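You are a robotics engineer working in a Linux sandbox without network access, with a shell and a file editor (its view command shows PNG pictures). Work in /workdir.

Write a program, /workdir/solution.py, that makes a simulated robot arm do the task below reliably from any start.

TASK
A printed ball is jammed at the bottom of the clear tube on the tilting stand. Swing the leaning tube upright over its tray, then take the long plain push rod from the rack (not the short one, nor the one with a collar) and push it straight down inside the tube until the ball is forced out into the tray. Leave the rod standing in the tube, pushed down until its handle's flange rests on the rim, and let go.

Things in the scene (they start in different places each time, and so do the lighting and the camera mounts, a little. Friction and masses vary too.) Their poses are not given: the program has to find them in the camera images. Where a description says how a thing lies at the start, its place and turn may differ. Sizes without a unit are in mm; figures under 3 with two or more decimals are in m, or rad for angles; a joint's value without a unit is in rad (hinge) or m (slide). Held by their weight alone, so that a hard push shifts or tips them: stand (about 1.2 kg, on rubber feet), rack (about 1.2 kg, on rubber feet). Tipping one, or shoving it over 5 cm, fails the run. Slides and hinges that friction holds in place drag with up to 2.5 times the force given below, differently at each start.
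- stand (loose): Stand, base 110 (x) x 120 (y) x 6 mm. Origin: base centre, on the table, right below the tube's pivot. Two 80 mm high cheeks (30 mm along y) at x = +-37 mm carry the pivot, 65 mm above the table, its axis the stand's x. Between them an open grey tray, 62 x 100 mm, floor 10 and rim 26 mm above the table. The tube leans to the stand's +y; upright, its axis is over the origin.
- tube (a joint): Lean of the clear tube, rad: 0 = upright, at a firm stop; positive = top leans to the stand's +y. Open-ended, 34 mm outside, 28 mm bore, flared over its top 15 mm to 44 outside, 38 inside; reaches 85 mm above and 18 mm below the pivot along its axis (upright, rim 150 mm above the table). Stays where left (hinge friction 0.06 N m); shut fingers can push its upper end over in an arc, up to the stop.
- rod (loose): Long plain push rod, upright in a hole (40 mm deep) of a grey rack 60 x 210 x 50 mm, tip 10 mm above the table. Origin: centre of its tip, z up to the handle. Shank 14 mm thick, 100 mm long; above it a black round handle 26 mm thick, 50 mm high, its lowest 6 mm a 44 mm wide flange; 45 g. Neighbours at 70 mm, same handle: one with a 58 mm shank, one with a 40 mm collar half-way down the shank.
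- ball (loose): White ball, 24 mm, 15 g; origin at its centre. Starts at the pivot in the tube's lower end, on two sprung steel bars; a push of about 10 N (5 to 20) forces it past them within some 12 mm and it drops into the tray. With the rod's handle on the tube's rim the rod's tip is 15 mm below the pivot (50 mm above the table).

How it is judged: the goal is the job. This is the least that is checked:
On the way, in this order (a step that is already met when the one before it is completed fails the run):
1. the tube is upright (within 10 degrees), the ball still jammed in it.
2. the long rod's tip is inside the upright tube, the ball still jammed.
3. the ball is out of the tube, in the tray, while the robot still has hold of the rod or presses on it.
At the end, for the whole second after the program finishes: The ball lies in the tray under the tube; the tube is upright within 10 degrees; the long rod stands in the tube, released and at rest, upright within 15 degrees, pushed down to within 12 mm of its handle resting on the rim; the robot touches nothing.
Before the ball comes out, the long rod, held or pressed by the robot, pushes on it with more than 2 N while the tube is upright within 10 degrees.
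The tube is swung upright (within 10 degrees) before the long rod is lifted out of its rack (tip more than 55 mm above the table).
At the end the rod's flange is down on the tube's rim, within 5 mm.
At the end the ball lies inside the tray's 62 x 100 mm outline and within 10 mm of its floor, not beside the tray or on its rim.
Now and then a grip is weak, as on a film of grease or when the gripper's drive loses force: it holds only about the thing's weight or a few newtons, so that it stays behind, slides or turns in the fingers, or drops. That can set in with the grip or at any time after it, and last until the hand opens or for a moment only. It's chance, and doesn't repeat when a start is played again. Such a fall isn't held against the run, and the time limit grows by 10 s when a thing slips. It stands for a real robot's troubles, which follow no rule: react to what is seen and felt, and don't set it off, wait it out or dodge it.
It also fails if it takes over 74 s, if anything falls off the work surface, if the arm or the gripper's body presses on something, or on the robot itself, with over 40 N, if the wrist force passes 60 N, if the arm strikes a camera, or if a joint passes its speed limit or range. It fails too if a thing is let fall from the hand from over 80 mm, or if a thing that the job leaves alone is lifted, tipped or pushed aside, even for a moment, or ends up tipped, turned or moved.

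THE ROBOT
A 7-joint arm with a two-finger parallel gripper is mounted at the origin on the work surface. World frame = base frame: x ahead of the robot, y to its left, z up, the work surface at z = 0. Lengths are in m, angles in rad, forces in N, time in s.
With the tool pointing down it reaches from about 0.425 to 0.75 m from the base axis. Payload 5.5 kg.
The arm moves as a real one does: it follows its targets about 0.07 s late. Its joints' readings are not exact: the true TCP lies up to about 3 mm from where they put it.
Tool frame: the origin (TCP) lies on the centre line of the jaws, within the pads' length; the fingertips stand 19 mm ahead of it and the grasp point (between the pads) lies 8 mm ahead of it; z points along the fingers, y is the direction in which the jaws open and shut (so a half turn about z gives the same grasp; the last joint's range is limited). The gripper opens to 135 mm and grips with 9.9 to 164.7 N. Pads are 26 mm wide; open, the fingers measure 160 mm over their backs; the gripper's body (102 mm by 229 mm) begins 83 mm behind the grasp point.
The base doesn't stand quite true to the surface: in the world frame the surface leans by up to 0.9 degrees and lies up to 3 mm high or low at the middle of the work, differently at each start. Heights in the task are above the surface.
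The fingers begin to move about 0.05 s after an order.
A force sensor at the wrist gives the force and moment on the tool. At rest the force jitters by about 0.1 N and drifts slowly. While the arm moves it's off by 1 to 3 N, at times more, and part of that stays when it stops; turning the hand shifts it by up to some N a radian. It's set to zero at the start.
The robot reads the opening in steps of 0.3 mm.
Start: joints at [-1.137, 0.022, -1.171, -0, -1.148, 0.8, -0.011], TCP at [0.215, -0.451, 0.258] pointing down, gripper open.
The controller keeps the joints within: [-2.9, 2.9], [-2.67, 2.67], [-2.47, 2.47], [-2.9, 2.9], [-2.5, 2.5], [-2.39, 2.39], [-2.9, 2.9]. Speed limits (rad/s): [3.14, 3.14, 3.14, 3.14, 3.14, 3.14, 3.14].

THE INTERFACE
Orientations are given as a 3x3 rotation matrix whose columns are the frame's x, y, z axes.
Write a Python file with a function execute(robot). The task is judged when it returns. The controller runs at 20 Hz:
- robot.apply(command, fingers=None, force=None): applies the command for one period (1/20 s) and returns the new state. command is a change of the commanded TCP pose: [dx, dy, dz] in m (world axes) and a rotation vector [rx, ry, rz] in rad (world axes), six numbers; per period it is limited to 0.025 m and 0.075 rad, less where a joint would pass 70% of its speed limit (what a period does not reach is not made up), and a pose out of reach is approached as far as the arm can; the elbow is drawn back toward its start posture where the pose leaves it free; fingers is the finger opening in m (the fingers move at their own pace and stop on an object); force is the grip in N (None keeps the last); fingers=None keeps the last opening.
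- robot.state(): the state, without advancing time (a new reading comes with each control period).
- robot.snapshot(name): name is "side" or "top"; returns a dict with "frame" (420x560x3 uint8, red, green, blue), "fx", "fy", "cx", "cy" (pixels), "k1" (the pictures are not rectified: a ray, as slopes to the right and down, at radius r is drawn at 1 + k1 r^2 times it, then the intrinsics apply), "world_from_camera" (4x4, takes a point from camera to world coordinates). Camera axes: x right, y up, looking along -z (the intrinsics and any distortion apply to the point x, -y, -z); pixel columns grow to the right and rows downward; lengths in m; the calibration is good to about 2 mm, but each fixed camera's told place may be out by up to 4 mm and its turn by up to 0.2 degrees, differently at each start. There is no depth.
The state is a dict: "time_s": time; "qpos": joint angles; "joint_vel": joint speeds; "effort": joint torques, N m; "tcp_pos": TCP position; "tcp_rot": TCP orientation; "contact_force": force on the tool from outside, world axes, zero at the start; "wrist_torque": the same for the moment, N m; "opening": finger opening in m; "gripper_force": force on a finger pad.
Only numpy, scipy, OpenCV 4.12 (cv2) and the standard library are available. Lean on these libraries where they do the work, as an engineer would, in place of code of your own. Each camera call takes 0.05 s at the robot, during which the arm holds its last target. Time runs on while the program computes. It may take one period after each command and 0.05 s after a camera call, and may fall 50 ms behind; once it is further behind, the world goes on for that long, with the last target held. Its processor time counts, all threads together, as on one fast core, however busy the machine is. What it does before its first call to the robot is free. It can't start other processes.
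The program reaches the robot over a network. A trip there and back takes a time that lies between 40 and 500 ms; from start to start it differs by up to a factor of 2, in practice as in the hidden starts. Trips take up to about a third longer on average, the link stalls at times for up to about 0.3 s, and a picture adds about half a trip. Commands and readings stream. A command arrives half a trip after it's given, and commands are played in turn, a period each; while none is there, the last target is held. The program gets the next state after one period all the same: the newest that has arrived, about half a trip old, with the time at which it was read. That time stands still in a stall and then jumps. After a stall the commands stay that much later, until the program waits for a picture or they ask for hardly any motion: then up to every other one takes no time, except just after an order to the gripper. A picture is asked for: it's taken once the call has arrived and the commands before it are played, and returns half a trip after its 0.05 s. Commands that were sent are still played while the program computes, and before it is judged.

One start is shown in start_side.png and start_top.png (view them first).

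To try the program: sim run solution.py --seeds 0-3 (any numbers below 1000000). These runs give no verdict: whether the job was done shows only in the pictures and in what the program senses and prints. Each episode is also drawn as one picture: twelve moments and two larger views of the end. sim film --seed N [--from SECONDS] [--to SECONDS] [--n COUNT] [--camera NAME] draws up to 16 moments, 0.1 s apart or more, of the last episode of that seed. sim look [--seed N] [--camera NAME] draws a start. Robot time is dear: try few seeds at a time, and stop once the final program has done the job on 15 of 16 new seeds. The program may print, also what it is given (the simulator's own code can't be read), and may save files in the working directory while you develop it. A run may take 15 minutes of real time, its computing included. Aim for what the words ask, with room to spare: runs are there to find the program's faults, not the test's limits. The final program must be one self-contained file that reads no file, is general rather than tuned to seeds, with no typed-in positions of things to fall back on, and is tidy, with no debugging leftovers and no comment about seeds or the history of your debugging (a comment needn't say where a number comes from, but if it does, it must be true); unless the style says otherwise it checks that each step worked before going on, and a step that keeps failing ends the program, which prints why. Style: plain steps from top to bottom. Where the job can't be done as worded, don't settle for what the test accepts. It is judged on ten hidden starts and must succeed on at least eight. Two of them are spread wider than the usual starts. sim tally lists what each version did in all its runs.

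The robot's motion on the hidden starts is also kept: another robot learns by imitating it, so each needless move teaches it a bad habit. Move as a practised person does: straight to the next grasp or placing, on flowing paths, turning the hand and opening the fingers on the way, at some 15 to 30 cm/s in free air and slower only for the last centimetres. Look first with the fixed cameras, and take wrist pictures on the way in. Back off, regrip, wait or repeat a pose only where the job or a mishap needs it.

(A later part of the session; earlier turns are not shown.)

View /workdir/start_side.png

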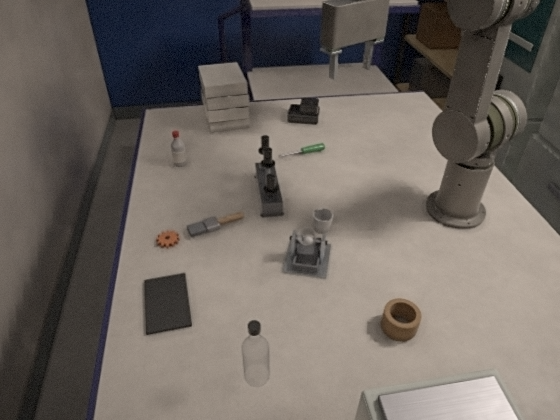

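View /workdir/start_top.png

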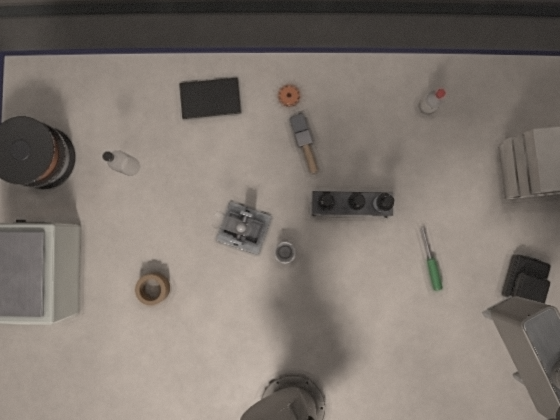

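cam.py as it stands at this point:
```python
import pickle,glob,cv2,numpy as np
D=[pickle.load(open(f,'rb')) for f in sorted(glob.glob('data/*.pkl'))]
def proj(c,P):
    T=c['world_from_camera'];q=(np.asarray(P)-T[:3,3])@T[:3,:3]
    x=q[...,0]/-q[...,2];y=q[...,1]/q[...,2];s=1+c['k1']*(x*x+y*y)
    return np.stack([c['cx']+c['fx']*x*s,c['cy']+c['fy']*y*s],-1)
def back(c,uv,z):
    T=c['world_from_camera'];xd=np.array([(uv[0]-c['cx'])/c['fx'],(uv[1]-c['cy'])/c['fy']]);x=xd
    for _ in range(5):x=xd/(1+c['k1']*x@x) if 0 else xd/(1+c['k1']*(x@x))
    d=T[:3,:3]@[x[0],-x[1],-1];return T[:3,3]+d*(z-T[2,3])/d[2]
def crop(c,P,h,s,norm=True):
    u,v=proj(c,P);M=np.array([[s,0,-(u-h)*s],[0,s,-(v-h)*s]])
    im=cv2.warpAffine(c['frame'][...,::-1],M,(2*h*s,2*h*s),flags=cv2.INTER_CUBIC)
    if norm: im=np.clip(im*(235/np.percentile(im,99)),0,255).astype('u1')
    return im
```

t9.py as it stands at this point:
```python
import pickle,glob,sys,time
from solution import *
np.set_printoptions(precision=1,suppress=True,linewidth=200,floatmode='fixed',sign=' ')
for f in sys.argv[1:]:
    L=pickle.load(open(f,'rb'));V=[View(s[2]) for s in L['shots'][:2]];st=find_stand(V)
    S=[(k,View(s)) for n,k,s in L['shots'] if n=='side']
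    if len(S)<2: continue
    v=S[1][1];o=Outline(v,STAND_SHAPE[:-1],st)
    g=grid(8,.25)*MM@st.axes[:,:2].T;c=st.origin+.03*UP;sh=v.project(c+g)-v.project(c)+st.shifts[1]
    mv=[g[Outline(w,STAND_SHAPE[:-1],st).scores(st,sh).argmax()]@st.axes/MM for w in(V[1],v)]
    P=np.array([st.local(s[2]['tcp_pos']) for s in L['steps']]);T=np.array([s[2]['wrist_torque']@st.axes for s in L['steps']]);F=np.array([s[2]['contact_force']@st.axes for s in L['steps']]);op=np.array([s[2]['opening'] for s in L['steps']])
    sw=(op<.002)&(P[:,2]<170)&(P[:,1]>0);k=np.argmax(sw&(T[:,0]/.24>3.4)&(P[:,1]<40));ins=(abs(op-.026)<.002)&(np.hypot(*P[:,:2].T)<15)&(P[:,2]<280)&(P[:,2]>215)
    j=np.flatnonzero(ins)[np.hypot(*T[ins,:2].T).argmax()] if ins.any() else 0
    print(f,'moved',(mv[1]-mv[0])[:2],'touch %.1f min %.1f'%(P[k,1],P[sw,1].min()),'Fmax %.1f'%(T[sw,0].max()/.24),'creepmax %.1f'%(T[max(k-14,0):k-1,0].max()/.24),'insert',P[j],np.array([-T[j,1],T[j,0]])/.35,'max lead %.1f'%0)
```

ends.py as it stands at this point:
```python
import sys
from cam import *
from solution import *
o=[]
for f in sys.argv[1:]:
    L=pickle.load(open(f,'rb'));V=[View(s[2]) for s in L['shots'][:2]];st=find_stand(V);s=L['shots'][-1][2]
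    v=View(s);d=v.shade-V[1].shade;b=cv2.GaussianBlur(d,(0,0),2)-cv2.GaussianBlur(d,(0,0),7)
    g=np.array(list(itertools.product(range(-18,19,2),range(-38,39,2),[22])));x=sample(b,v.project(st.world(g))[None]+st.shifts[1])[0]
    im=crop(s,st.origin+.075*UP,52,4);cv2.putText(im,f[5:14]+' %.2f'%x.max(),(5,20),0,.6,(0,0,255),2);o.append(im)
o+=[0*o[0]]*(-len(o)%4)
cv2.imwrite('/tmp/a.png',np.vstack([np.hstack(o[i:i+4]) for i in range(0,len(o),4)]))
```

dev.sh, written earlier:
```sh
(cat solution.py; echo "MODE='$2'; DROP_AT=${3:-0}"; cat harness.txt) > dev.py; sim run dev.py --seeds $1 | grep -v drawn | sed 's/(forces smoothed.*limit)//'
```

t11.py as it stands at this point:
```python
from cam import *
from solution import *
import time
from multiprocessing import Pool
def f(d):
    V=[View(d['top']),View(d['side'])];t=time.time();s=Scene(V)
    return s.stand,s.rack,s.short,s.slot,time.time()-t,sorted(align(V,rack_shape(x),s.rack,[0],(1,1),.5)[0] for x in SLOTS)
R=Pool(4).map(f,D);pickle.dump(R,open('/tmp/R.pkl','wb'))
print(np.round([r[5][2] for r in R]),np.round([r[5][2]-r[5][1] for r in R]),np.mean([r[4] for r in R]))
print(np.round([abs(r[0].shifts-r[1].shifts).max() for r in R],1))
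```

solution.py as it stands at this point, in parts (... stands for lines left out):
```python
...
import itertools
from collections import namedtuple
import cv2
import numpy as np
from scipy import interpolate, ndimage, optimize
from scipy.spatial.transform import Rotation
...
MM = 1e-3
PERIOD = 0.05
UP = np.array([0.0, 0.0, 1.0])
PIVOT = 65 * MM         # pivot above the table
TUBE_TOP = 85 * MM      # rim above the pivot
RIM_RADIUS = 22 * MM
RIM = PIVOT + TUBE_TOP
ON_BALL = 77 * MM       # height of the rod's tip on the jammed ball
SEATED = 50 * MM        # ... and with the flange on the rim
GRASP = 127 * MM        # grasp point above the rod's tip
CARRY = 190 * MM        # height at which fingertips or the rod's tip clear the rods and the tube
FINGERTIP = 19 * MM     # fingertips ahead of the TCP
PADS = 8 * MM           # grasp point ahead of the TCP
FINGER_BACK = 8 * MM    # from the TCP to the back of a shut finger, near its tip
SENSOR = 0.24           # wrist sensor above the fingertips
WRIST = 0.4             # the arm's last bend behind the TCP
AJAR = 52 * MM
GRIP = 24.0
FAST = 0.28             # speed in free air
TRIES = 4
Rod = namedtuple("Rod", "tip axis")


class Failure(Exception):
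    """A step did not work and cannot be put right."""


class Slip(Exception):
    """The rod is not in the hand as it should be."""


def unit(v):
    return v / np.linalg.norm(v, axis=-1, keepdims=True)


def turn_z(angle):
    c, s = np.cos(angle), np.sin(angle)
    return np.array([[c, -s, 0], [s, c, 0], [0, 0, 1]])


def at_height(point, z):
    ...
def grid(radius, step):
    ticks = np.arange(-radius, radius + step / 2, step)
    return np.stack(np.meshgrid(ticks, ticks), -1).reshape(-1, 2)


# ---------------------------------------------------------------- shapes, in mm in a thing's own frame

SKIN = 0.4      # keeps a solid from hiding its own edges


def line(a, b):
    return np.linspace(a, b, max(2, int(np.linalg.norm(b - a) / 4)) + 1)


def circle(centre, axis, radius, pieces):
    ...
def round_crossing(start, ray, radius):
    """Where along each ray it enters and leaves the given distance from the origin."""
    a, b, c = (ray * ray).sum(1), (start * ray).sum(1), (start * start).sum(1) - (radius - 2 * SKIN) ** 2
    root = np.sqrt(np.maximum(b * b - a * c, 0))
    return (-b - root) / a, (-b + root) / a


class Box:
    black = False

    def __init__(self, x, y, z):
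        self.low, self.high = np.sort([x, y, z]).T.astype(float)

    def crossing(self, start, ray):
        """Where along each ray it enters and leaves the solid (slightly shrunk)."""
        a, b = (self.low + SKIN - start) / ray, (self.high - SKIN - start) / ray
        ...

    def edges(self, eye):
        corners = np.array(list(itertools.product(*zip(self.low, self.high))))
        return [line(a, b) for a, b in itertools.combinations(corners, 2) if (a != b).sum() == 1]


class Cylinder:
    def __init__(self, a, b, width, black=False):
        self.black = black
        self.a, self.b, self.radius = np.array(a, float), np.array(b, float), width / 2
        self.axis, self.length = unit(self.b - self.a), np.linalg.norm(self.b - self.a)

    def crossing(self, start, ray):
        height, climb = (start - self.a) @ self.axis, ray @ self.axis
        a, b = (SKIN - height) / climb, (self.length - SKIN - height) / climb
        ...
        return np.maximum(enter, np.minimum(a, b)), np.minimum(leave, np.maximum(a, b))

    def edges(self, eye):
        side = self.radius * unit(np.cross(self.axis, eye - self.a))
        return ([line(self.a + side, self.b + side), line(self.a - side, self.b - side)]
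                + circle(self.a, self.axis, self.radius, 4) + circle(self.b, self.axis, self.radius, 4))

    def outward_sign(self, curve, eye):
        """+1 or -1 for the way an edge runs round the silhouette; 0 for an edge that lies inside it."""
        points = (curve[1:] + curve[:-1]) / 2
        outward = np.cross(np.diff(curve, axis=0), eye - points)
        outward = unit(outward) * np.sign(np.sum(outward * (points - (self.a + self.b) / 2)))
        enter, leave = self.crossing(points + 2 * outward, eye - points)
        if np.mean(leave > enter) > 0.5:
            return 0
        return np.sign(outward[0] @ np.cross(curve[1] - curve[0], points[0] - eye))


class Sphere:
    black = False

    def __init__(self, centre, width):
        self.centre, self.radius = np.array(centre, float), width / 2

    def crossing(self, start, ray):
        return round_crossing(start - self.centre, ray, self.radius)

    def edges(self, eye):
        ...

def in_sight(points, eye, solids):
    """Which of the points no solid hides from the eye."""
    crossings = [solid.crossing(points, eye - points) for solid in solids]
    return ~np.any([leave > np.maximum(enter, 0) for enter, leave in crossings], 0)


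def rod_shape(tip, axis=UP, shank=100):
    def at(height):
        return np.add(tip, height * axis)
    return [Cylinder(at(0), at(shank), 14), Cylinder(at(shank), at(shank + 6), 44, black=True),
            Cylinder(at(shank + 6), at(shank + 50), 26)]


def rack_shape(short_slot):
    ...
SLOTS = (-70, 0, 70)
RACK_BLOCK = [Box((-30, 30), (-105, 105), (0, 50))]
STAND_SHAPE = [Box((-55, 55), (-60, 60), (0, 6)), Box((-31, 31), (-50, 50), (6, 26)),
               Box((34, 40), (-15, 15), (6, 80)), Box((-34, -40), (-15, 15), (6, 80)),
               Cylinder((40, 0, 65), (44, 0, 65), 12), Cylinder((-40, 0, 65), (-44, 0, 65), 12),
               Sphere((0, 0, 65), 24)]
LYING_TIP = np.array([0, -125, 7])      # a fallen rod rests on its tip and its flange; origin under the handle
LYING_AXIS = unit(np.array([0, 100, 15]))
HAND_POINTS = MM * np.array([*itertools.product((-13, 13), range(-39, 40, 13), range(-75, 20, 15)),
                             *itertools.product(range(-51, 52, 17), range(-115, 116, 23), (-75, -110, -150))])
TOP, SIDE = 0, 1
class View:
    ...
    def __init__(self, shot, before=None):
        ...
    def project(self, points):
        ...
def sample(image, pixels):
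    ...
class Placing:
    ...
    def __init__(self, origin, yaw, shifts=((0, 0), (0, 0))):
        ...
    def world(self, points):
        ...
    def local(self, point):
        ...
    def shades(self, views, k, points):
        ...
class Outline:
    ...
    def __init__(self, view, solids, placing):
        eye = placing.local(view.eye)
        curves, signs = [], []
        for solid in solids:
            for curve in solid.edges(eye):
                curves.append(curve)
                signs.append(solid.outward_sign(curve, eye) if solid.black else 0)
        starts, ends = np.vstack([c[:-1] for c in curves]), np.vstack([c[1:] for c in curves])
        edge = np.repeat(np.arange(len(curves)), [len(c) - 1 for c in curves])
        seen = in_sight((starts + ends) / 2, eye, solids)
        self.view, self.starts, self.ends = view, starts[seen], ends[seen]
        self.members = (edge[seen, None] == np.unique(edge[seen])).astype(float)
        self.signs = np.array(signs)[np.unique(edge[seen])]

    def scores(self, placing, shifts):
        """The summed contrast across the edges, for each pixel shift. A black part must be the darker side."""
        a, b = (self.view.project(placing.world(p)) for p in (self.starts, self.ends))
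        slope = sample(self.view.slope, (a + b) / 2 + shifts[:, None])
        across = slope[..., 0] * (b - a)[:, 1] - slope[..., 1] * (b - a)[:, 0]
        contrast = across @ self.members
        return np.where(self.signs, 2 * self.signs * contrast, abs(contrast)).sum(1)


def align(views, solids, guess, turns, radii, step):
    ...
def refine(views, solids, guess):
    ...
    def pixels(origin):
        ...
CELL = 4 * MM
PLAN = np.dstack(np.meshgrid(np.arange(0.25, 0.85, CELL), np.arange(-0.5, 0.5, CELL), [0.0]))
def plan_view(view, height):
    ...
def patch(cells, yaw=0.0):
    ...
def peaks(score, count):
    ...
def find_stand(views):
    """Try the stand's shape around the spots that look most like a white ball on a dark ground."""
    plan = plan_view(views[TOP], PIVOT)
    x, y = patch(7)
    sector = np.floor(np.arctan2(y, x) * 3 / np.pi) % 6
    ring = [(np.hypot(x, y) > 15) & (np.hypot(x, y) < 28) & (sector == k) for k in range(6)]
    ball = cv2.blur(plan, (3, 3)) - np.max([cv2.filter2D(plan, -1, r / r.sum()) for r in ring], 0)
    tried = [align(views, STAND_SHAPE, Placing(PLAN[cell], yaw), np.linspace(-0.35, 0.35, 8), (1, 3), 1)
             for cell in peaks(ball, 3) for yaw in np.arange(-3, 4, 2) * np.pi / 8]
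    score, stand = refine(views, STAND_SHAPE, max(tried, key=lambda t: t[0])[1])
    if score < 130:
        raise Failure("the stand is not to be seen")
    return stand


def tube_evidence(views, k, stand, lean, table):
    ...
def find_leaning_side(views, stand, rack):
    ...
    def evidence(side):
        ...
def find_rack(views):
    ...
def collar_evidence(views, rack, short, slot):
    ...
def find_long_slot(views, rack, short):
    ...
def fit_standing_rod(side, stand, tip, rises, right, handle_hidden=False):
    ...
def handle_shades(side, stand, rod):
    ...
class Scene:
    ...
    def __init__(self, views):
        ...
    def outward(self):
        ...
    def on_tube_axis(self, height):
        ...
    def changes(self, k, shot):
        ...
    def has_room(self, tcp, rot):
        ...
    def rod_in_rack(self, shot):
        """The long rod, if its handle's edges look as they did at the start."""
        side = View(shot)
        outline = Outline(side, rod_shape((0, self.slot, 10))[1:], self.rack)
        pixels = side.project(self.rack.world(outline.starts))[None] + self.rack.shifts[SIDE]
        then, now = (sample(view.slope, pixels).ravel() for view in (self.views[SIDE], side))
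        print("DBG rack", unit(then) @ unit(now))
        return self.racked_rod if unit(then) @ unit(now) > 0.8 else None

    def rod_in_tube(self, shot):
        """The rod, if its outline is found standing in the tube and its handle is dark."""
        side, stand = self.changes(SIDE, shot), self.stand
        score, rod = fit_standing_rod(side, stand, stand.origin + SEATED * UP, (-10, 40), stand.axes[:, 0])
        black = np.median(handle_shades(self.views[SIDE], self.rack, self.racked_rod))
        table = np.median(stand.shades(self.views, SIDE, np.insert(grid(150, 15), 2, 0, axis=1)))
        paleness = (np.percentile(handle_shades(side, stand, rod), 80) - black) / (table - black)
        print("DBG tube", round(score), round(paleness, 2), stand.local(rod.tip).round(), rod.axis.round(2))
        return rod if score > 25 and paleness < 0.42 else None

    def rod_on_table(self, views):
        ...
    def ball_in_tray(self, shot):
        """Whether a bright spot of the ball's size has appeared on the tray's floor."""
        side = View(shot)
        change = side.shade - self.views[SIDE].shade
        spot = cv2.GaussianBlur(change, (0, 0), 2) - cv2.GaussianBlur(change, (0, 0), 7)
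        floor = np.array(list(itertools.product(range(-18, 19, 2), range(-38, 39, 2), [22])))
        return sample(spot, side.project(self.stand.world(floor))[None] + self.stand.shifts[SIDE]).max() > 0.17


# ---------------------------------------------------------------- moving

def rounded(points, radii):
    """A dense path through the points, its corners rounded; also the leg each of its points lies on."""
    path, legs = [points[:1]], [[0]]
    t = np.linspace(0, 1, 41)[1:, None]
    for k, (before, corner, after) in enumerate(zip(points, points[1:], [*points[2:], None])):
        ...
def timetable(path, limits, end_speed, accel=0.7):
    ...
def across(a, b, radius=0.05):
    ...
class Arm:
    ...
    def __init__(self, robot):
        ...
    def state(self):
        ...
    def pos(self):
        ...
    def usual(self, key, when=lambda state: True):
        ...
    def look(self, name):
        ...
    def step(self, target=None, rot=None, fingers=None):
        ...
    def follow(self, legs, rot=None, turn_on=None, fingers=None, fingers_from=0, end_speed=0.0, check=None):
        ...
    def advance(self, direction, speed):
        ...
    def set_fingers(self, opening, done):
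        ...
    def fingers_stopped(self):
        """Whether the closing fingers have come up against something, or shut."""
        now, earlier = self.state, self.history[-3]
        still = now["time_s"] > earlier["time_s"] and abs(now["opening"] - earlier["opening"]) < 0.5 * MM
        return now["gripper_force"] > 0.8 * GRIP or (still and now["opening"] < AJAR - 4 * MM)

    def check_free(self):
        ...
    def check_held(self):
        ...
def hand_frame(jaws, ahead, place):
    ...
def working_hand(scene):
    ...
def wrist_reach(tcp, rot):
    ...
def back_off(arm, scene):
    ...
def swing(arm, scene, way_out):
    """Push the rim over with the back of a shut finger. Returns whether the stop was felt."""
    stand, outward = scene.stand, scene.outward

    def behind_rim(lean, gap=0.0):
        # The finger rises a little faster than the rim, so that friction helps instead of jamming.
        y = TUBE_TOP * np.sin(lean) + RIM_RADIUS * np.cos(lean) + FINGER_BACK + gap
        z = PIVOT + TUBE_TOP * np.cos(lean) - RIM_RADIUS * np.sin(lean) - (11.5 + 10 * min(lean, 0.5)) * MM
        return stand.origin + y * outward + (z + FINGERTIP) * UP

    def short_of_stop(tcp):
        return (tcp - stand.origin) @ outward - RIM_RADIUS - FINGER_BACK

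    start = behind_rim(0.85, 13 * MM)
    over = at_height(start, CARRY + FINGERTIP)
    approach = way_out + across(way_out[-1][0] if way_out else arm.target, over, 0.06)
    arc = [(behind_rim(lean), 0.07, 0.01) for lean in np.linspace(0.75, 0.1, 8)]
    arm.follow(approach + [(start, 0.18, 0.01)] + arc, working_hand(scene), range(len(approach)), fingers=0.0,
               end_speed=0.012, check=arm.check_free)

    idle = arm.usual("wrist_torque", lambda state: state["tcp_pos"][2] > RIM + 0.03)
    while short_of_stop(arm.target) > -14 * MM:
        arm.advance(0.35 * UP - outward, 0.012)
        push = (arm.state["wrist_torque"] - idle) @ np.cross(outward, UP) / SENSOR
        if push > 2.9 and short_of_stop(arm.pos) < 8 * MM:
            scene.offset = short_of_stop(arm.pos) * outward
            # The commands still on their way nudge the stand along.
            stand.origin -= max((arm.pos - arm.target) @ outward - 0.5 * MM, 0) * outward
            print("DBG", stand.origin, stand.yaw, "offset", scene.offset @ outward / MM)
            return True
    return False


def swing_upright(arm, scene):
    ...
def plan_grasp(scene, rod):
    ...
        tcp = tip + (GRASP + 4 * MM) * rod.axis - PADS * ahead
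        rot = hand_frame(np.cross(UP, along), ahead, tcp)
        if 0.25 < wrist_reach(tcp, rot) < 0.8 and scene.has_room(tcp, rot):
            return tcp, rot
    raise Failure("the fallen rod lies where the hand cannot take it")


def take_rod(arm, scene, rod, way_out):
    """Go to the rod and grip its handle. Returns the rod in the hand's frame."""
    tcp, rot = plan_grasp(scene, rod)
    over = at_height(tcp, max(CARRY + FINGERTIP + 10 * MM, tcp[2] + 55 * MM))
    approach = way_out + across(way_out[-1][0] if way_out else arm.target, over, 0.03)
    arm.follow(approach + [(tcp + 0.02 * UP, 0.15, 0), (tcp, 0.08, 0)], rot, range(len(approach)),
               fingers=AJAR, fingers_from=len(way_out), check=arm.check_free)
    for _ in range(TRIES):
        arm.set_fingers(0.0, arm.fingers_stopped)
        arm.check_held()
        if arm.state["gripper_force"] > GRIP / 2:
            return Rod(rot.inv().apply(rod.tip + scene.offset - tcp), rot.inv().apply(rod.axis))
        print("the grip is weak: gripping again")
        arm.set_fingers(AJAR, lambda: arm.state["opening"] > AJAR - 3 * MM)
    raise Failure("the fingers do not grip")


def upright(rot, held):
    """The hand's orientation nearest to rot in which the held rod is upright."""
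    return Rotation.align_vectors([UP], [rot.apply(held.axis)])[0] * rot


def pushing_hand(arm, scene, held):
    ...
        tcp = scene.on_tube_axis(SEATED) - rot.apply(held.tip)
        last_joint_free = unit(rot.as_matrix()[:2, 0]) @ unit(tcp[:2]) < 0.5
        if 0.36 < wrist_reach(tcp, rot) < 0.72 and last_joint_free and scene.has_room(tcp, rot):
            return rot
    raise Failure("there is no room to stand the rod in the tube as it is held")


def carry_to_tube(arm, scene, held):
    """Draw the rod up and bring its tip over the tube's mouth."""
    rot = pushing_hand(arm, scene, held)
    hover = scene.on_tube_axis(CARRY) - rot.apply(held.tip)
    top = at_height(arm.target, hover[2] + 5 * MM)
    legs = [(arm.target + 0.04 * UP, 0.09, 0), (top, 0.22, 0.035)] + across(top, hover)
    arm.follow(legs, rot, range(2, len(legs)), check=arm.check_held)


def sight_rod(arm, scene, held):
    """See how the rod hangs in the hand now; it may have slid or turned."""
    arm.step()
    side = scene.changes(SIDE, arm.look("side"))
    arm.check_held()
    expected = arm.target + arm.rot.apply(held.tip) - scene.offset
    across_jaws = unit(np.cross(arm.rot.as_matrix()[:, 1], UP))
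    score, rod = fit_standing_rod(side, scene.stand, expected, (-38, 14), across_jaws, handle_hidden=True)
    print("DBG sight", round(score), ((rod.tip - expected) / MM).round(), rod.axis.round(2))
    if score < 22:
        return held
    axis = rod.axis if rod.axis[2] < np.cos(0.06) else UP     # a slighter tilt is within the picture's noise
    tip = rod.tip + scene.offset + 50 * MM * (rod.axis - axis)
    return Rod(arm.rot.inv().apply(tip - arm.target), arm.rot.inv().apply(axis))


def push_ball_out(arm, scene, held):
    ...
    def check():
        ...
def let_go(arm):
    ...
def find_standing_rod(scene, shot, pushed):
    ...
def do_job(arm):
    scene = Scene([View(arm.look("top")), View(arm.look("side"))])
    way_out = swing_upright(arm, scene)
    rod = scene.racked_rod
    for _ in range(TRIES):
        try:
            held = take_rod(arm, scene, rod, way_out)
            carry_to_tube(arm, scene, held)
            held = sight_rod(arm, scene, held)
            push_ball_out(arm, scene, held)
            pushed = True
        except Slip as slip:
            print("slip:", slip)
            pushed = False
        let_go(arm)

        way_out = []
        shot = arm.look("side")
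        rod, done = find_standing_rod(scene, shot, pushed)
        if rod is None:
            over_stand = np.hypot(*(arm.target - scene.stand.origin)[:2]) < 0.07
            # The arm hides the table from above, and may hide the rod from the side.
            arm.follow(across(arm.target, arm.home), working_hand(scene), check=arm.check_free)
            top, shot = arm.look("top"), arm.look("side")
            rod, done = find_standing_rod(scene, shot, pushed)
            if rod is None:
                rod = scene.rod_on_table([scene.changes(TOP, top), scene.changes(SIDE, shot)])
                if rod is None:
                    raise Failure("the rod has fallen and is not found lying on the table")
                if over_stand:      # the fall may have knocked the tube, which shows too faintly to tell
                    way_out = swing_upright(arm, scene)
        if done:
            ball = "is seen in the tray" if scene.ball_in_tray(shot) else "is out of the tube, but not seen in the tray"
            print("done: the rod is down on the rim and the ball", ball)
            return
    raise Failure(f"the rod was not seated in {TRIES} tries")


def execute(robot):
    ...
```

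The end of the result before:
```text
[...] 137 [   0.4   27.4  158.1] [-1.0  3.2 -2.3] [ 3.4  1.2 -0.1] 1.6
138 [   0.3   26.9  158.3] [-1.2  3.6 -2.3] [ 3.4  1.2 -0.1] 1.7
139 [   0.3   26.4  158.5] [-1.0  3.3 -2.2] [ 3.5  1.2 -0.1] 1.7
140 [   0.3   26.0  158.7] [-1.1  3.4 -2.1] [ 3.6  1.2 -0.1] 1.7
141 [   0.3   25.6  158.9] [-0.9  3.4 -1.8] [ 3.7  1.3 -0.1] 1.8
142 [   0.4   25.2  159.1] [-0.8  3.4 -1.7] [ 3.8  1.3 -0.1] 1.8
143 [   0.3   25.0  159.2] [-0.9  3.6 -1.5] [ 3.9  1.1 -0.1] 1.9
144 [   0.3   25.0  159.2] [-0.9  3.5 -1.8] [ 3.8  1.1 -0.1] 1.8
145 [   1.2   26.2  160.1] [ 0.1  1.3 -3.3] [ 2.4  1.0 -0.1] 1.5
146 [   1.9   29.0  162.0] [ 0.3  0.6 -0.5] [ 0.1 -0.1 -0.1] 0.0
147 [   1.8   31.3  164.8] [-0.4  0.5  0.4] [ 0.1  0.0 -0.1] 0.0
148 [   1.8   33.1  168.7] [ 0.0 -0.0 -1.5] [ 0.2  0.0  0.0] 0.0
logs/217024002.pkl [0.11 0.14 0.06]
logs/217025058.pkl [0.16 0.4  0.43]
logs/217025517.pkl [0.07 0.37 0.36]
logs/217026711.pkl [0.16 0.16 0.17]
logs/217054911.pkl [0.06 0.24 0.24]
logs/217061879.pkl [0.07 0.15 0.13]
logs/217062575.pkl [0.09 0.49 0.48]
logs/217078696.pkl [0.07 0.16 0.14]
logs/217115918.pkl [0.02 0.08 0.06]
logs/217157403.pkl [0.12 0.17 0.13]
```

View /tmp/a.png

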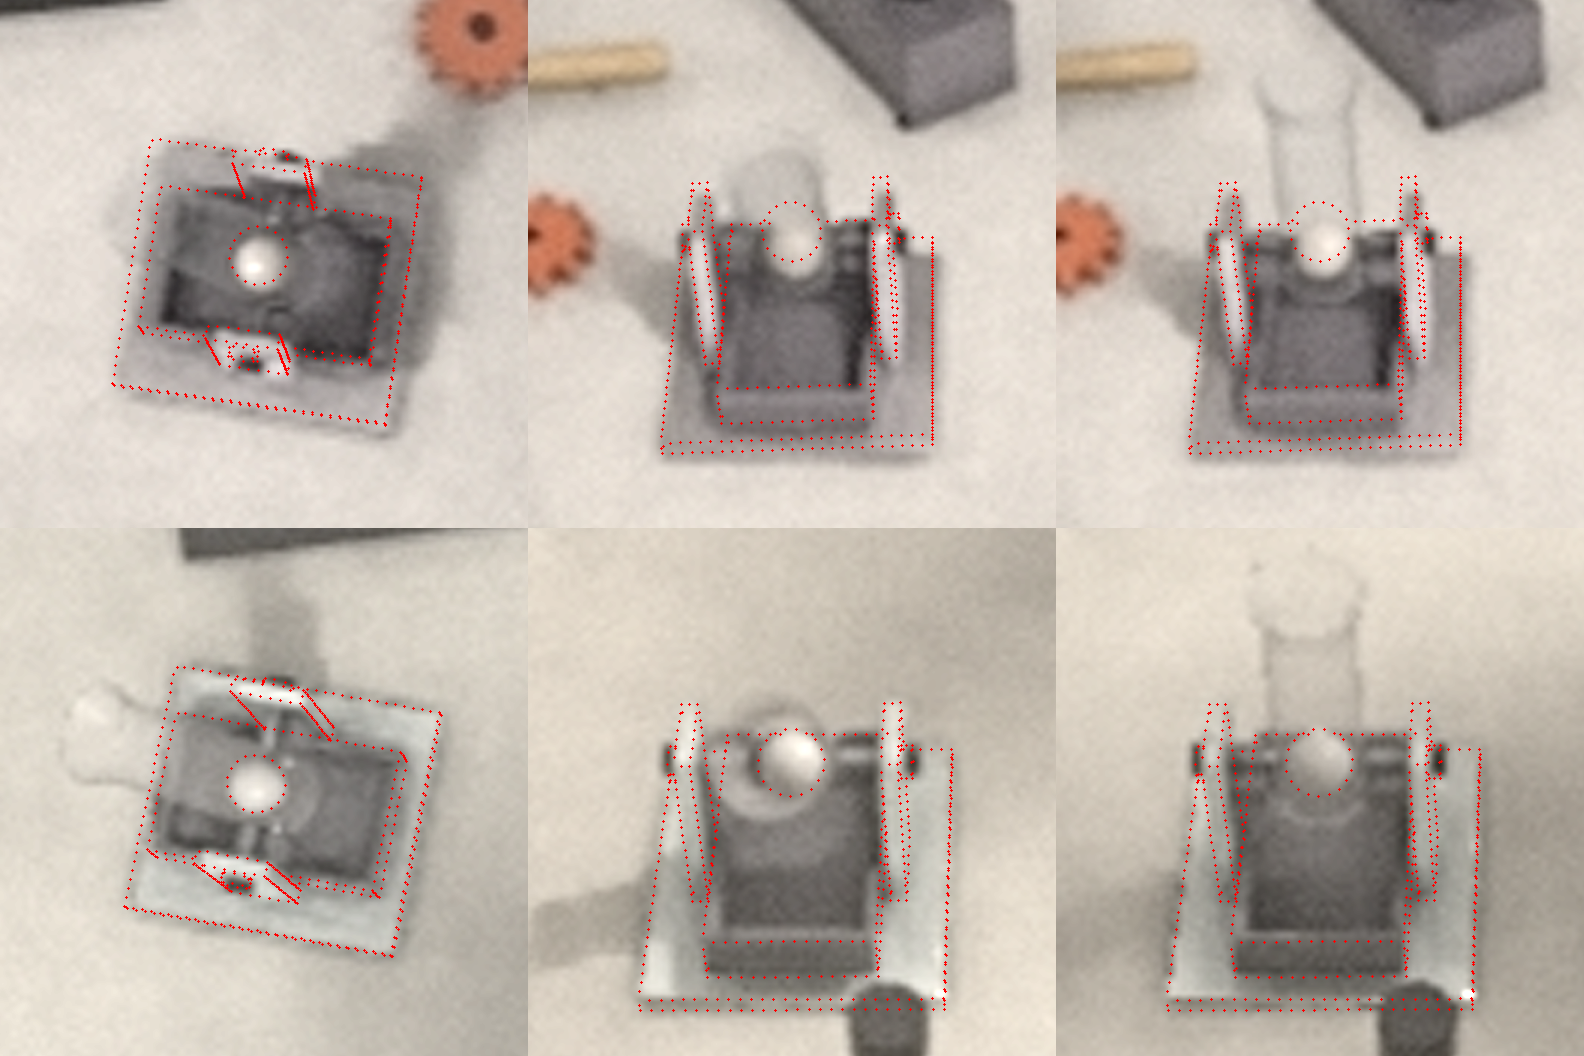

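```bash
cd /workdir; python3 - <<'E'
s=open('solution.py').read()
def rep(a,b):
    global s
    assert s.count(a)==1,a
    s=s.replace(a,b)
def between(a,b,new):
    global s
    i=s.index(a);j=s.index(b,i) if b else len(s)
    s=s[:i]+new+s[j:]
between("\n    def outward_sign","\n\nclass Sphere","")
rep("class Box:\n    black = False\n","class Box:\n    tone = PLAIN\n");rep("class Sphere:\n    black = False\n","class Sphere:\n    tone = WHITE\n")
rep("black=False):\n        self.black = black\n","tone=PLAIN):\n");rep("black=True","BLACK")
rep("np.linalg.norm(self.b - self.a)\n","np.linalg.norm(self.b - self.a)\n        self.centre, self.tone = (self.a + self.b) / 2, tone\n")
rep("SKIN = 0.4","BLACK, PLAIN, WHITE = -1, 0, 1      # darker than its surroundings, either, or brighter\nSKIN = 0.4")
rep("def rod_shape(",'''def winding(solid, curve, eye):
    """+1 or -1 for the way an edge runs round the solid's silhouette; 0 for an edge that lies inside it."""
    points = (curve[1:] + curve[:-1]) / 2
    normals = unit(np.cross(np.diff(curve, axis=0), eye - points))
    sign = np.sign(np.sum(normals * (points - solid.centre)))
    enter, leave = solid.crossing(points + 2 * sign * normals, eye - points)
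    return 0 if np.mean(leave > enter) > 0.5 else sign


def rod_shape(''')
rep("solid.outward_sign(curve, eye) if solid.black else 0","solid.tone and solid.tone * winding(solid, curve, eye)")
rep("A black part must be the darker side.","Black and white parts count double.")
rep("np.linspace(-0.35, 0.35, 8), (1, 3), 1)","np.linspace(-0.35, 0.35, 8), (2, 6), 1)")
between("        side = View(shot)\n        change =","# ---------------------------------------------------------------- moving",'''        side, stand = self.changes(SIDE, shot), self.stand
        floor = np.array(list(itertools.product(range(-18, 19), range(-38, 39, 2), [22])))
        shifts = side.project(stand.world(floor)) - side.project(stand.world((0, 0, 22))) + stand.shifts[SIDE]
        score = Outline(side, [Sphere((0, 0, 22), 24)], stand).scores(stand, shifts).max()
        print("DBG ball", round(score, 1))
        return score > 6


''')
rep('''    idle = arm.usual("wrist_torque", lambda state: state["tcp_pos"][2] > RIM + 0.03)
''','''    # The moment about the pivot, as a level push on the rim: the hinge takes up to 1.8 N of it, the stop more.
    # The wrist's moment gives the level force with less noise than its force does.
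    idle_moment, idle_force = (arm.usual(key, lambda state: state["tcp_pos"][2] > RIM + 0.03)
                               for key in ("wrist_torque", "contact_force"))
''')
rep("0.35 * UP - outward","0.25 * UP - outward")
rep('''        push = (arm.state["wrist_torque"] - idle) @ np.cross(outward, UP) / SENSOR
        if push > 2.9 and''','''        level = (arm.state["wrist_torque"] - idle_moment) @ np.cross(outward, UP) / SENSOR
        push = level - (arm.state["contact_force"] - idle_force)[2] * RIM_RADIUS / TUBE_TOP
        if push > 2.8 and''')
rep('''class Slip(Exception):
    """The rod is not in the hand as it should be."""
''','''class Slip(Exception):
    """The rod is not in the hand as it should be."""


class WeakGrip(Exception):
    """The grip has lost its force while the rod can still be left where it was."""
''')
between("def take_rod","def upright",'''def reach_for_rod(arm, scene, rod, way_out):
    """Bring the open fingers round the rod's handle. Returns the rod in the hand's frame."""
    tcp, rot = plan_grasp(scene, rod)
    over = at_height(tcp, max(CARRY + FINGERTIP + 10 * MM, tcp[2] + 55 * MM))
    approach = way_out + across(way_out[-1][0] if way_out else arm.target, over, 0.03)
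    arm.follow(approach + [(tcp + 0.02 * UP, 0.15, 0), (tcp, 0.08, 0)], rot, range(len(approach)),
               fingers=AJAR, fingers_from=len(way_out), check=arm.check_free)
    return Rod(rot.inv().apply(rod.tip + scene.offset - tcp), rot.inv().apply(rod.axis))


''')
between("def carry_to_tube","def sight_rod",'''def grip_and_carry(arm, scene, held):
    """Grip the rod, draw it up and bring its tip over the tube's mouth."""
    grasp, rot = arm.target, pushing_hand(arm, scene, held)
    hover = scene.on_tube_axis(CARRY) - rot.apply(held.tip)
    top = at_height(grasp, hover[2] + 5 * MM)
    legs = [(grasp + 0.04 * UP, 0.09, 0), (top, 0.22, 0.035)] + across(top, hover)

    def check():
        arm.check_held()
        if arm.state["gripper_force"] < GRIP / 3 and arm.target[2] - grasp[2] < 32 * MM:
            raise WeakGrip

    for _ in range(TRIES):
        arm.set_fingers(0.0, arm.fingers_stopped)
        try:
            arm.follow(legs, rot, range(2, len(legs)), check=check)
            return
        except WeakGrip:
            print("the grip is weak: gripping again")
            arm.set_fingers(AJAR, lambda: arm.state["opening"] > 34 * MM)
            arm.follow([(grasp, 0.08, 0)], check=arm.check_free)
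    raise Failure("the fingers do not grip")


''')
rep("held = take_rod(","held = reach_for_rod(");rep("            carry_to_tube(","            grip_and_carry(")
rep('''        now, earlier = self.state, self.history[-3]
        still = now["time_s"] > earlier["time_s"] and abs(now["opening"] - earlier["opening"]) < 0.5 * MM
        return now["gripper_force"] > 0.8 * GRIP or (still and now["opening"] < AJAR - 4 * MM)''','''        now, earlier = self.state, self.history[-3]
        still = now["time_s"] > earlier["time_s"] + 0.07 and abs(now["opening"] - earlier["opening"]) < 0.5 * MM
        return now["gripper_force"] > 0.8 * GRIP or (still and now["opening"] < 33 * MM)''')
open('solution.py','w').write(s)
E
cat > t15.py <<'E'
import pickle,glob
from solution import *
for f in sorted(glob.glob('logs/*')):
    L=pickle.load(open(f,'rb'));sc=Scene([View(s[2]) for s in L['shots'][:2]]);print(f,sc.stand.shifts.ravel().round(1),sc.stand.yaw)
    sc.ball_in_tray(L['shots'][-2][2]);sc.ball_in_tray(L['shots'][-1][2]);sc.rod_in_tube(L['shots'][-1][2])
E
export OMP_NUM_THREADS=1 OPENBLAS_NUM_THREADS=1; python3 t15.py | paste - - - -; cp /tmp/R.pkl /tmp/R0.pkl; python3 t11.py; python3 - <<'E'
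from solution import *
import pickle
from cam import D
A,B=[pickle.load(open(f,'rb')) for f in('/tmp/R0.pkl','/tmp/R.pkl')]
print([(k,((a[0].origin-b[0].origin)*1e3).round(1),round(a[0].yaw-b[0].yaw,2)) for k,(a,b) in enumerate(zip(A,B)) if np.linalg.norm(a[0].origin-b[0].origin)>.001 or abs(a[0].yaw-b[0].yaw)>.025])
print([k for k,(a,b) in enumerate(zip(A,B)) if np.linalg.norm(a[1].world((0,a[3],0))-b[1].world((0,b[3],0)))>.002])
print([find_leaning_side([View(d['top']),View(d['side'])],b[0],b[1]) for d,b in zip(D,B)])
print(sorted(round(align([View(d['top']),View(d['side'])],STAND_SHAPE,b[0],[0],(0,0),1)[0]) for d,b in zip(D,B))[:5])
E
```

```text
logs/217024002.pkl [ 0.4  0.3 -0.2  0.7] 0.08269908169872416	DBG ball 6.1	DBG ball 7.8	DBG tube 75 0.04 [ 1.  0. 50.] [0. 0. 1.]
logs/217025058.pkl [ 0.6  0.3 -0.2  0.9] -0.08269908169872413	DBG ball 4.2	DBG ball 22.7	DBG tube 75 0.19 [ 3.  0. 52.] [0. 0. 1.]
logs/217025517.pkl [-0.2 -0.6  0.5 -0.4] -0.5626990816987242	DBG ball 5.6	DBG ball 18.0	DBG tube 72 0.07 [ 3.  0. 52.] [0. 0. 1.]
logs/217026711.pkl [ 1.3  0.9 -0.6  1.5] -0.08269908169872417	DBG ball 8.3	DBG ball 13.6	DBG tube 109 0.0 [ 2.  0. 50.] [-0.02  0.    1.  ]
logs/217054911.pkl [-0.4  2.1 -1.9  0.1] 0.46269908169872415	DBG ball 5.8	DBG ball 15.4	DBG tube 90 0.07 [ 1. -0. 52.] [0.02 0.01 1.  ]
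logs/217061879.pkl [ 0.7 -0.8  0.8  0.6] 0.18269908169872412	DBG ball 5.1	DBG ball 10.8	DBG tube 92 0.15 [ 3.  0. 52.] [0. 0. 1.]
logs/217062575.pkl [-0.  -1.7  1.4 -0.4] -0.04269908169872416	DBG ball 7.8	DBG ball 18.7	DBG tube 101 0.22 [ 6.  0. 48.] [0. 0. 1.]
logs/217078696.pkl [-0.2 -0.5  0.4 -0.3] -0.21269908169872417	DBG ball 5.9	DBG ball 10.8	DBG tube 87 0.09 [ 1. -0. 46.] [0. 0. 1.]
logs/217115918.pkl [ 1.3 -0.9  1.1  1.7] -0.7726990816987241	DBG ball 2.8	DBG ball 5.9	DBG tube 53 0.27 [ 4.  0. 50.] [-0.02  0.02  1.  ]
logs/217157403.pkl [ 0.4  0.1 -0.   0.4] -0.33269908169872414	DBG ball 7.1	DBG ball 10.9	DBG tube 92 0.24 [ 0.  0. 52.] [0. 0. 1.]
[]
[]
[1, 1, 1, 1, 1, 1, 1, 1, 1, 1, 1, 1, 1, 1, 1, 1, 1, 1, 1, 1, 1, 1, 1, 1, 1, 1, 1, 1, 1, 1, 1, 1, 1, 1, 1, 1, 1, 1, 1, 1, 1, 1, 1, 1, 1, 1, 1, 1, 1, 1, 1, 1, 1, 1, 1, 1, 1, 1, 1, 1, 1, 1, 1, 1, 1, 1, 1, 1, 1, 1, 1, 1]
[203, 206, 211, 214, 216]
multiprocessing.pool.RemoteTraceback: 
"""
Traceback (most recent call last):
  File "/workdir/t11.py", line 7, in f
    return s.stand,s.rack,s.short,s.slot,time.time()-t,sorted(align(V,rack_shape(x),s.rack,[0],(1,1),.5)[0] for x in SLOTS)
                          ^^^^^^^
AttributeError: 'Scene' object has no attribute 'short'. Did you mean: 'slot'?
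"""

The above exception was the direct cause of the following exception:

Traceback (most recent call last):
  File "/workdir/t11.py", line 8, in <module>
    R=Pool(4).map(f,D);pickle.dump(R,open('/tmp/R.pkl','wb'))
AttributeError: 'Scene' object has no attribute 'short'
```

```bash
cd /workdir; sed -i 's/return score > 6$/return score > 9.5/' solution.py; sed -i 's/s.rack,s.short,s.slot/s.rack,find_rack(V)[1],s.slot/' t11.py; export OMP_NUM_THREADS=1 OPENBLAS_NUM_THREADS=1; python3 t11.py | tail -4; python3 - <<'E'
from solution import *
import pickle
from cam import D
A,B=[pickle.load(open(f,'rb')) for f in('/tmp/R0.pkl','/tmp/R.pkl')]
print([(k,((a[0].origin-b[0].origin)*1e3).round(1),round(a[0].yaw-b[0].yaw,2)) for k,(a,b) in enumerate(zip(A,B)) if np.linalg.norm(a[0].origin-b[0].origin)>.001 or abs(a[0].yaw-b[0].yaw)>.025])
print([k for k,(a,b) in enumerate(zip(A,B)) if np.linalg.norm(a[1].world((0,a[3],0))-b[1].world((0,b[3],0)))>.002])
print(sum(find_leaning_side([View(d['top']),View(d['side'])],b[0],b[1]) for d,b in zip(D,B)))
print(sorted(round(align([View(d['top']),View(d['side'])],STAND_SHAPE,b[0],[0],(0,0),1)[0]) for d,b in zip(D,B))[:5])
E
python3 - <<'E'
s=open('harness.txt').read()
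s=s.replace("            r = robot.apply(c","""            if mode == 'loose' and f['grip'] is not None and f['want'] == 0 and (f.get('l') or (p[1]-f['grip'][1] > .15 and p[2] < .219)):
                f['l'] = 1; fingers = .0275
            r = robot.apply(c""").replace("min(r['opening'], .026))","min(r['opening'], .026), gripper_force=r['gripper_force'] if mode == 'stay' else 24.)")
open('harness.txt','w').write(s)
E
mv logs/* old/; bash dev.sh 300 slide; bash dev.sh 301 stay; bash dev.sh 302-303 loose; python3 t9.py logs/*; python3 ends.py logs/*
```

View /tmp/a.png

```text
[0.8 0.8 0.6 0.7 0.5 0.7 0.1 0.4 0.9 0.5 1.3 0.8 0.5 0.6 0.8 1.  0.4 0.5
 0.3 0.9 0.3 1.  0.7 0.6 1.3 0.5 0.9 1.1 0.2 0.7 0.6 1.1 0.7 0.6 0.9 0.2
 1.1 0.6 1.5 0.3 0.8 0.8 1.1 0.7 0.7 1.  0.7 0.6 1.  0.6 0.8 1.1 0.3 1.2
 0.6 0.6 0.8 1.1 0.8 1.2 0.4 0.7 0.3 0.6 0.8 0.8 0.7 1.1 0.3 0.8 0.8 1.4]
[(0, array([-0.4,  2.1,  0.5]), np.float64(0.01)), (2, array([0.8, 6.5, 2.2]), np.float64(0.01)), (3, array([-1.3,  4.1,  1.1]), np.float64(0.01)), (7, array([3.2, 5.4, 1.9]), np.float64(0.0)), (14, array([ 0.5, -3.7, -1.4]), np.float64(0.0)), (15, array([-0.9,  0.7, -0.1]), np.float64(0.0)), (17, array([-0.3,  5.9,  1.8]), np.float64(0.01)), (21, array([2.5, 5.4, 1.9]), np.float64(0.01)), (22, array([2.1, 0.4, 0.3]), np.float64(-0.01)), (24, array([1.5, 0.9, 0.7]), np.float64(0.0)), (25, array([-0.4, -1.6,  1.3]), np.float64(-0.01)), (26, array([ 3.6, -1. , -0. ]), np.float64(-0.01)), (27, array([-3.1,  1.4,  0.1]), np.float64(-0.01)), (28, array([0.3, 3.9, 1.6]), np.float64(0.0)), (35, array([-0.1, -2.1, -0.7]), np.float64(0.0)), (36, array([1.9, 2.1, 0.9]), np.float64(0.0)), (39, array([2.8, 0.6, 0.4]), np.float64(-0.01)), (46, array([1.2, 4. , 1.1]), np.float64(0.01)), (47, array([1.7, 6.5, 2.6]), np.float64(0.01)), (48, array([ 1.6, -1.3,  0.6]), np.float64(-0.01)), (49, array([ 0.1, -1.1, -0.3]), np.float64(0.01)), (51, array([-0.1, -1.9, -0.6]), np.float64(0.0)), (57, array([ 0.2,  3.5, -2.5]), np.float64(-0.02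)), (64, array([ 0.9,  0.2, -0.5]), np.float64(0.0)), (65, array([-1. , -2.2, -1. ]), np.float64(0.0)), (66, array([-1.5,  5.3,  1.7]), np.float64(-0.01)), (67, array([ 0.3, -1.9,  0.4]), np.float64(0.01)), (71, array([-0.5, -4.2, -2.4]), np.float64(0.01))]
[]
72
[206, 213, 214, 216, 218]
seed 300: ran (20.3 s, 0.78 s of it while the program computed)
  peaks : {'wrist_N': 11.27, 'joint_speed': 0.23}
  printed:
    DBG [ 6.73370511e-01  2.46620862e-01 -2.69916473e-04] 0.20269908169872414 offset 2.6128605466476107
    DBG sight 60 [ -4.  -1. -24.] [0. 0. 1.]
    DBG push 8 True 52
    DBG tube 106 0.3 [-2.  0. 50.] [0.02 0.01 1.  ]
    DBG ball 28.0
    done: the rod is down on the rim and the ball is seen in the tray
    logs/217430126.pkl
1 run
seed 301: ran (18.13 s, 1.03 s of it while the program computed)
  peaks : {'wrist_N': 7.63, 'joint_speed': 0.19}
  printed:
    DBG [ 0.54546377  0.2360925  -0.00289618] 0.4926990816987241 offset 1.4719580012150235
    the grip is weak: gripping again
    the grip is weak: gripping again
    the grip is weak: gripping again
    the grip is weak: gripping again
    stopped: the fingers do not grip
    logs/217462308.pkl
1 run
seed 302: ran (17.86 s, 1.32 s of it while the program computed)
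  peaks : {'wrist_N': 23.45, 'joint_speed': 0.19}
  printed:
    DBG [ 0.53511129  0.07502685 -0.00119548] 0.19269908169872413 offset 5.202917969903326
    DBG sight 73 [2. 0. 0.] [-0.05 -0.01  1.  ]
    DBG push 14 True 40
    DBG tube 78 0.06 [-2. -0. 46.] [-0.02 -0.    1.  ]
    DBG ball 9.2
    done: the rod is down on the rim and the ball is out of the tube, but not seen in the tray
    logs/217496105.pkl
seed 303: ran (18.78 s, 0.92 s of it while the program computed)
  peaks : {'wrist_N': 15.14, 'joint_speed': 0.2}
  printed:
    DBG [ 0.54836629  0.20520591 -0.00278969] -0.2526990816987242 offset 2.607137705565095
    DBG sight 72 [0. 0. 4.] [0. 0. 1.]
    DBG push 9 True 44
    DBG tube 87 0.16 [-1.  0. 60.] [0. 0. 1.]
    DBG ball 22.7
    done: the rod is down on the rim and the ball is seen in the tray
    logs/217499393.pkl
2 run
logs/217430126.pkl moved [-0.2 -0.2] touch -592.4 min 31.3 Fmax 5.3 creepmax 5.3 insert [   4.4    1.1  218.8] [-0.1 -0.1] max lead 0.0
logs/217496105.pkl moved [ 0.0 -1.0] touch 34.7 min 34.3 Fmax 4.0 creepmax 1.2 insert [   0.5    4.1  267.7] [-0.0 -0.1] max lead 0.0
logs/217499393.pkl moved [-0.5 -4.8] touch 32.6 min 31.6 Fmax 4.6 creepmax 1.3 insert [ -0.2   2.8 225.3] [ 0.0 -0.1] max lead 0.0
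```

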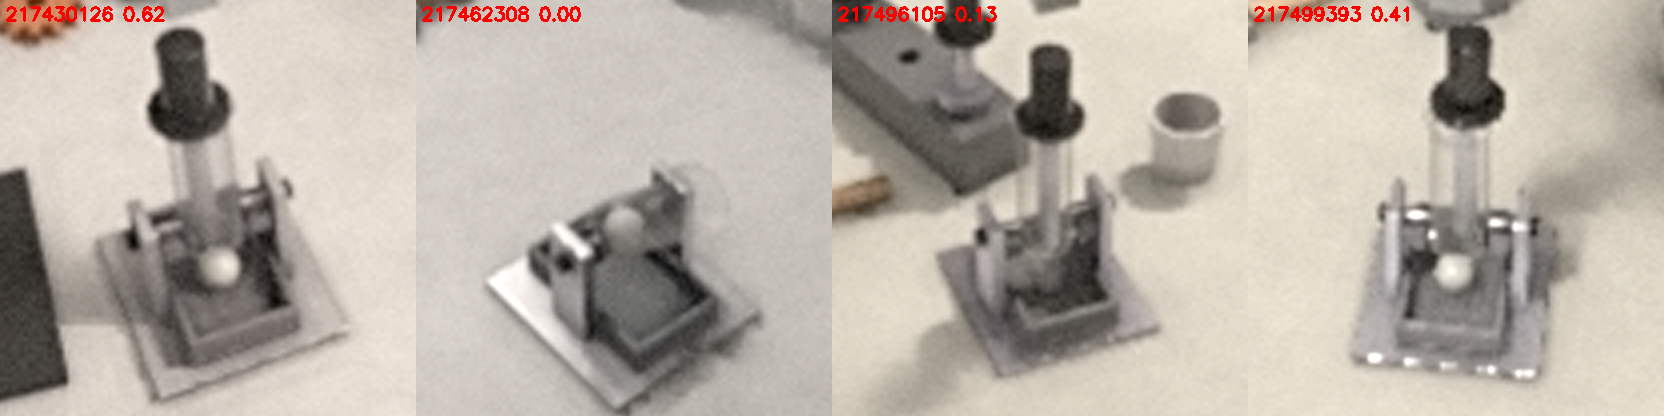

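```bash
cd /workdir; export OMP_NUM_THREADS=1 OPENBLAS_NUM_THREADS=1; cat > t16.py <<'E'
from cam import *
from solution import *
r={}
for f in sorted(glob.glob('logs/*')+glob.glob('old/*')):
    L=pickle.load(open(f,'rb'));V=[View(s[2]) for s in L['shots'][:2]];st=find_stand(V)
    P=np.array([st.local(s[2]['tcp_pos']) for s in L['steps']]);T=np.array([s[2]['wrist_torque']@st.axes for s in L['steps']]);op=np.array([s[2]['opening'] for s in L['steps']])
    m=(op<.002)&(P[:,2]<170)&(P[:,1]>0)&(T[:,0]/.24>3.0)&(P[:,1]<39)&(np.arange(len(P))<170)
    if m.any() and int(f[-13:-4])>215400000: r[tuple(st.origin.round(4))]=P[m.argmax(),1]
v=np.array(list(r.values()));print(np.sort(v).round(1),v.mean(),v.std())
o=[]
L=pickle.load(open('logs/217499393.pkl','rb'))
for V in [[View(s[2]) for s in L['shots'][:2]]]+[[View(D[k]['top']),View(D[k]['side'])] for k in(2,3,7,71,57)]:
    st=find_stand(V);row=[]
    for v,sh in zip(V,st.shifts):
        c=st.origin+.04*UP;im=crop(v.shot,c,42,5);z=v.project(c)-42
        for p in v.project(st.world(Outline(v,STAND_SHAPE,st).starts))+sh: cv2.circle(im,tuple(((p-z)*5).round().astype(int)),1,(0,0,255),-1)
        row.append(im)
    o.append(np.hstack(row))
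cv2.imwrite('/tmp/a.png',np.vstack([np.hstack(o[i:i+2]) for i in(0,2,4)]))
E
python3 t16.py
```

View /tmp/a.png

```text
[24.7 26.8 26.9 27.1 27.6 27.9 27.9 28.3 28.9 29.7 29.7 30.7 30.7 31.
 31.  31.1 31.3 31.3 31.3 31.4 32.3 32.5 32.6 32.6 33.3 33.5 33.5 33.9
 34.  34.1 34.5 34.7 35. ] 30.964266945576476 2.6480137209481263
```

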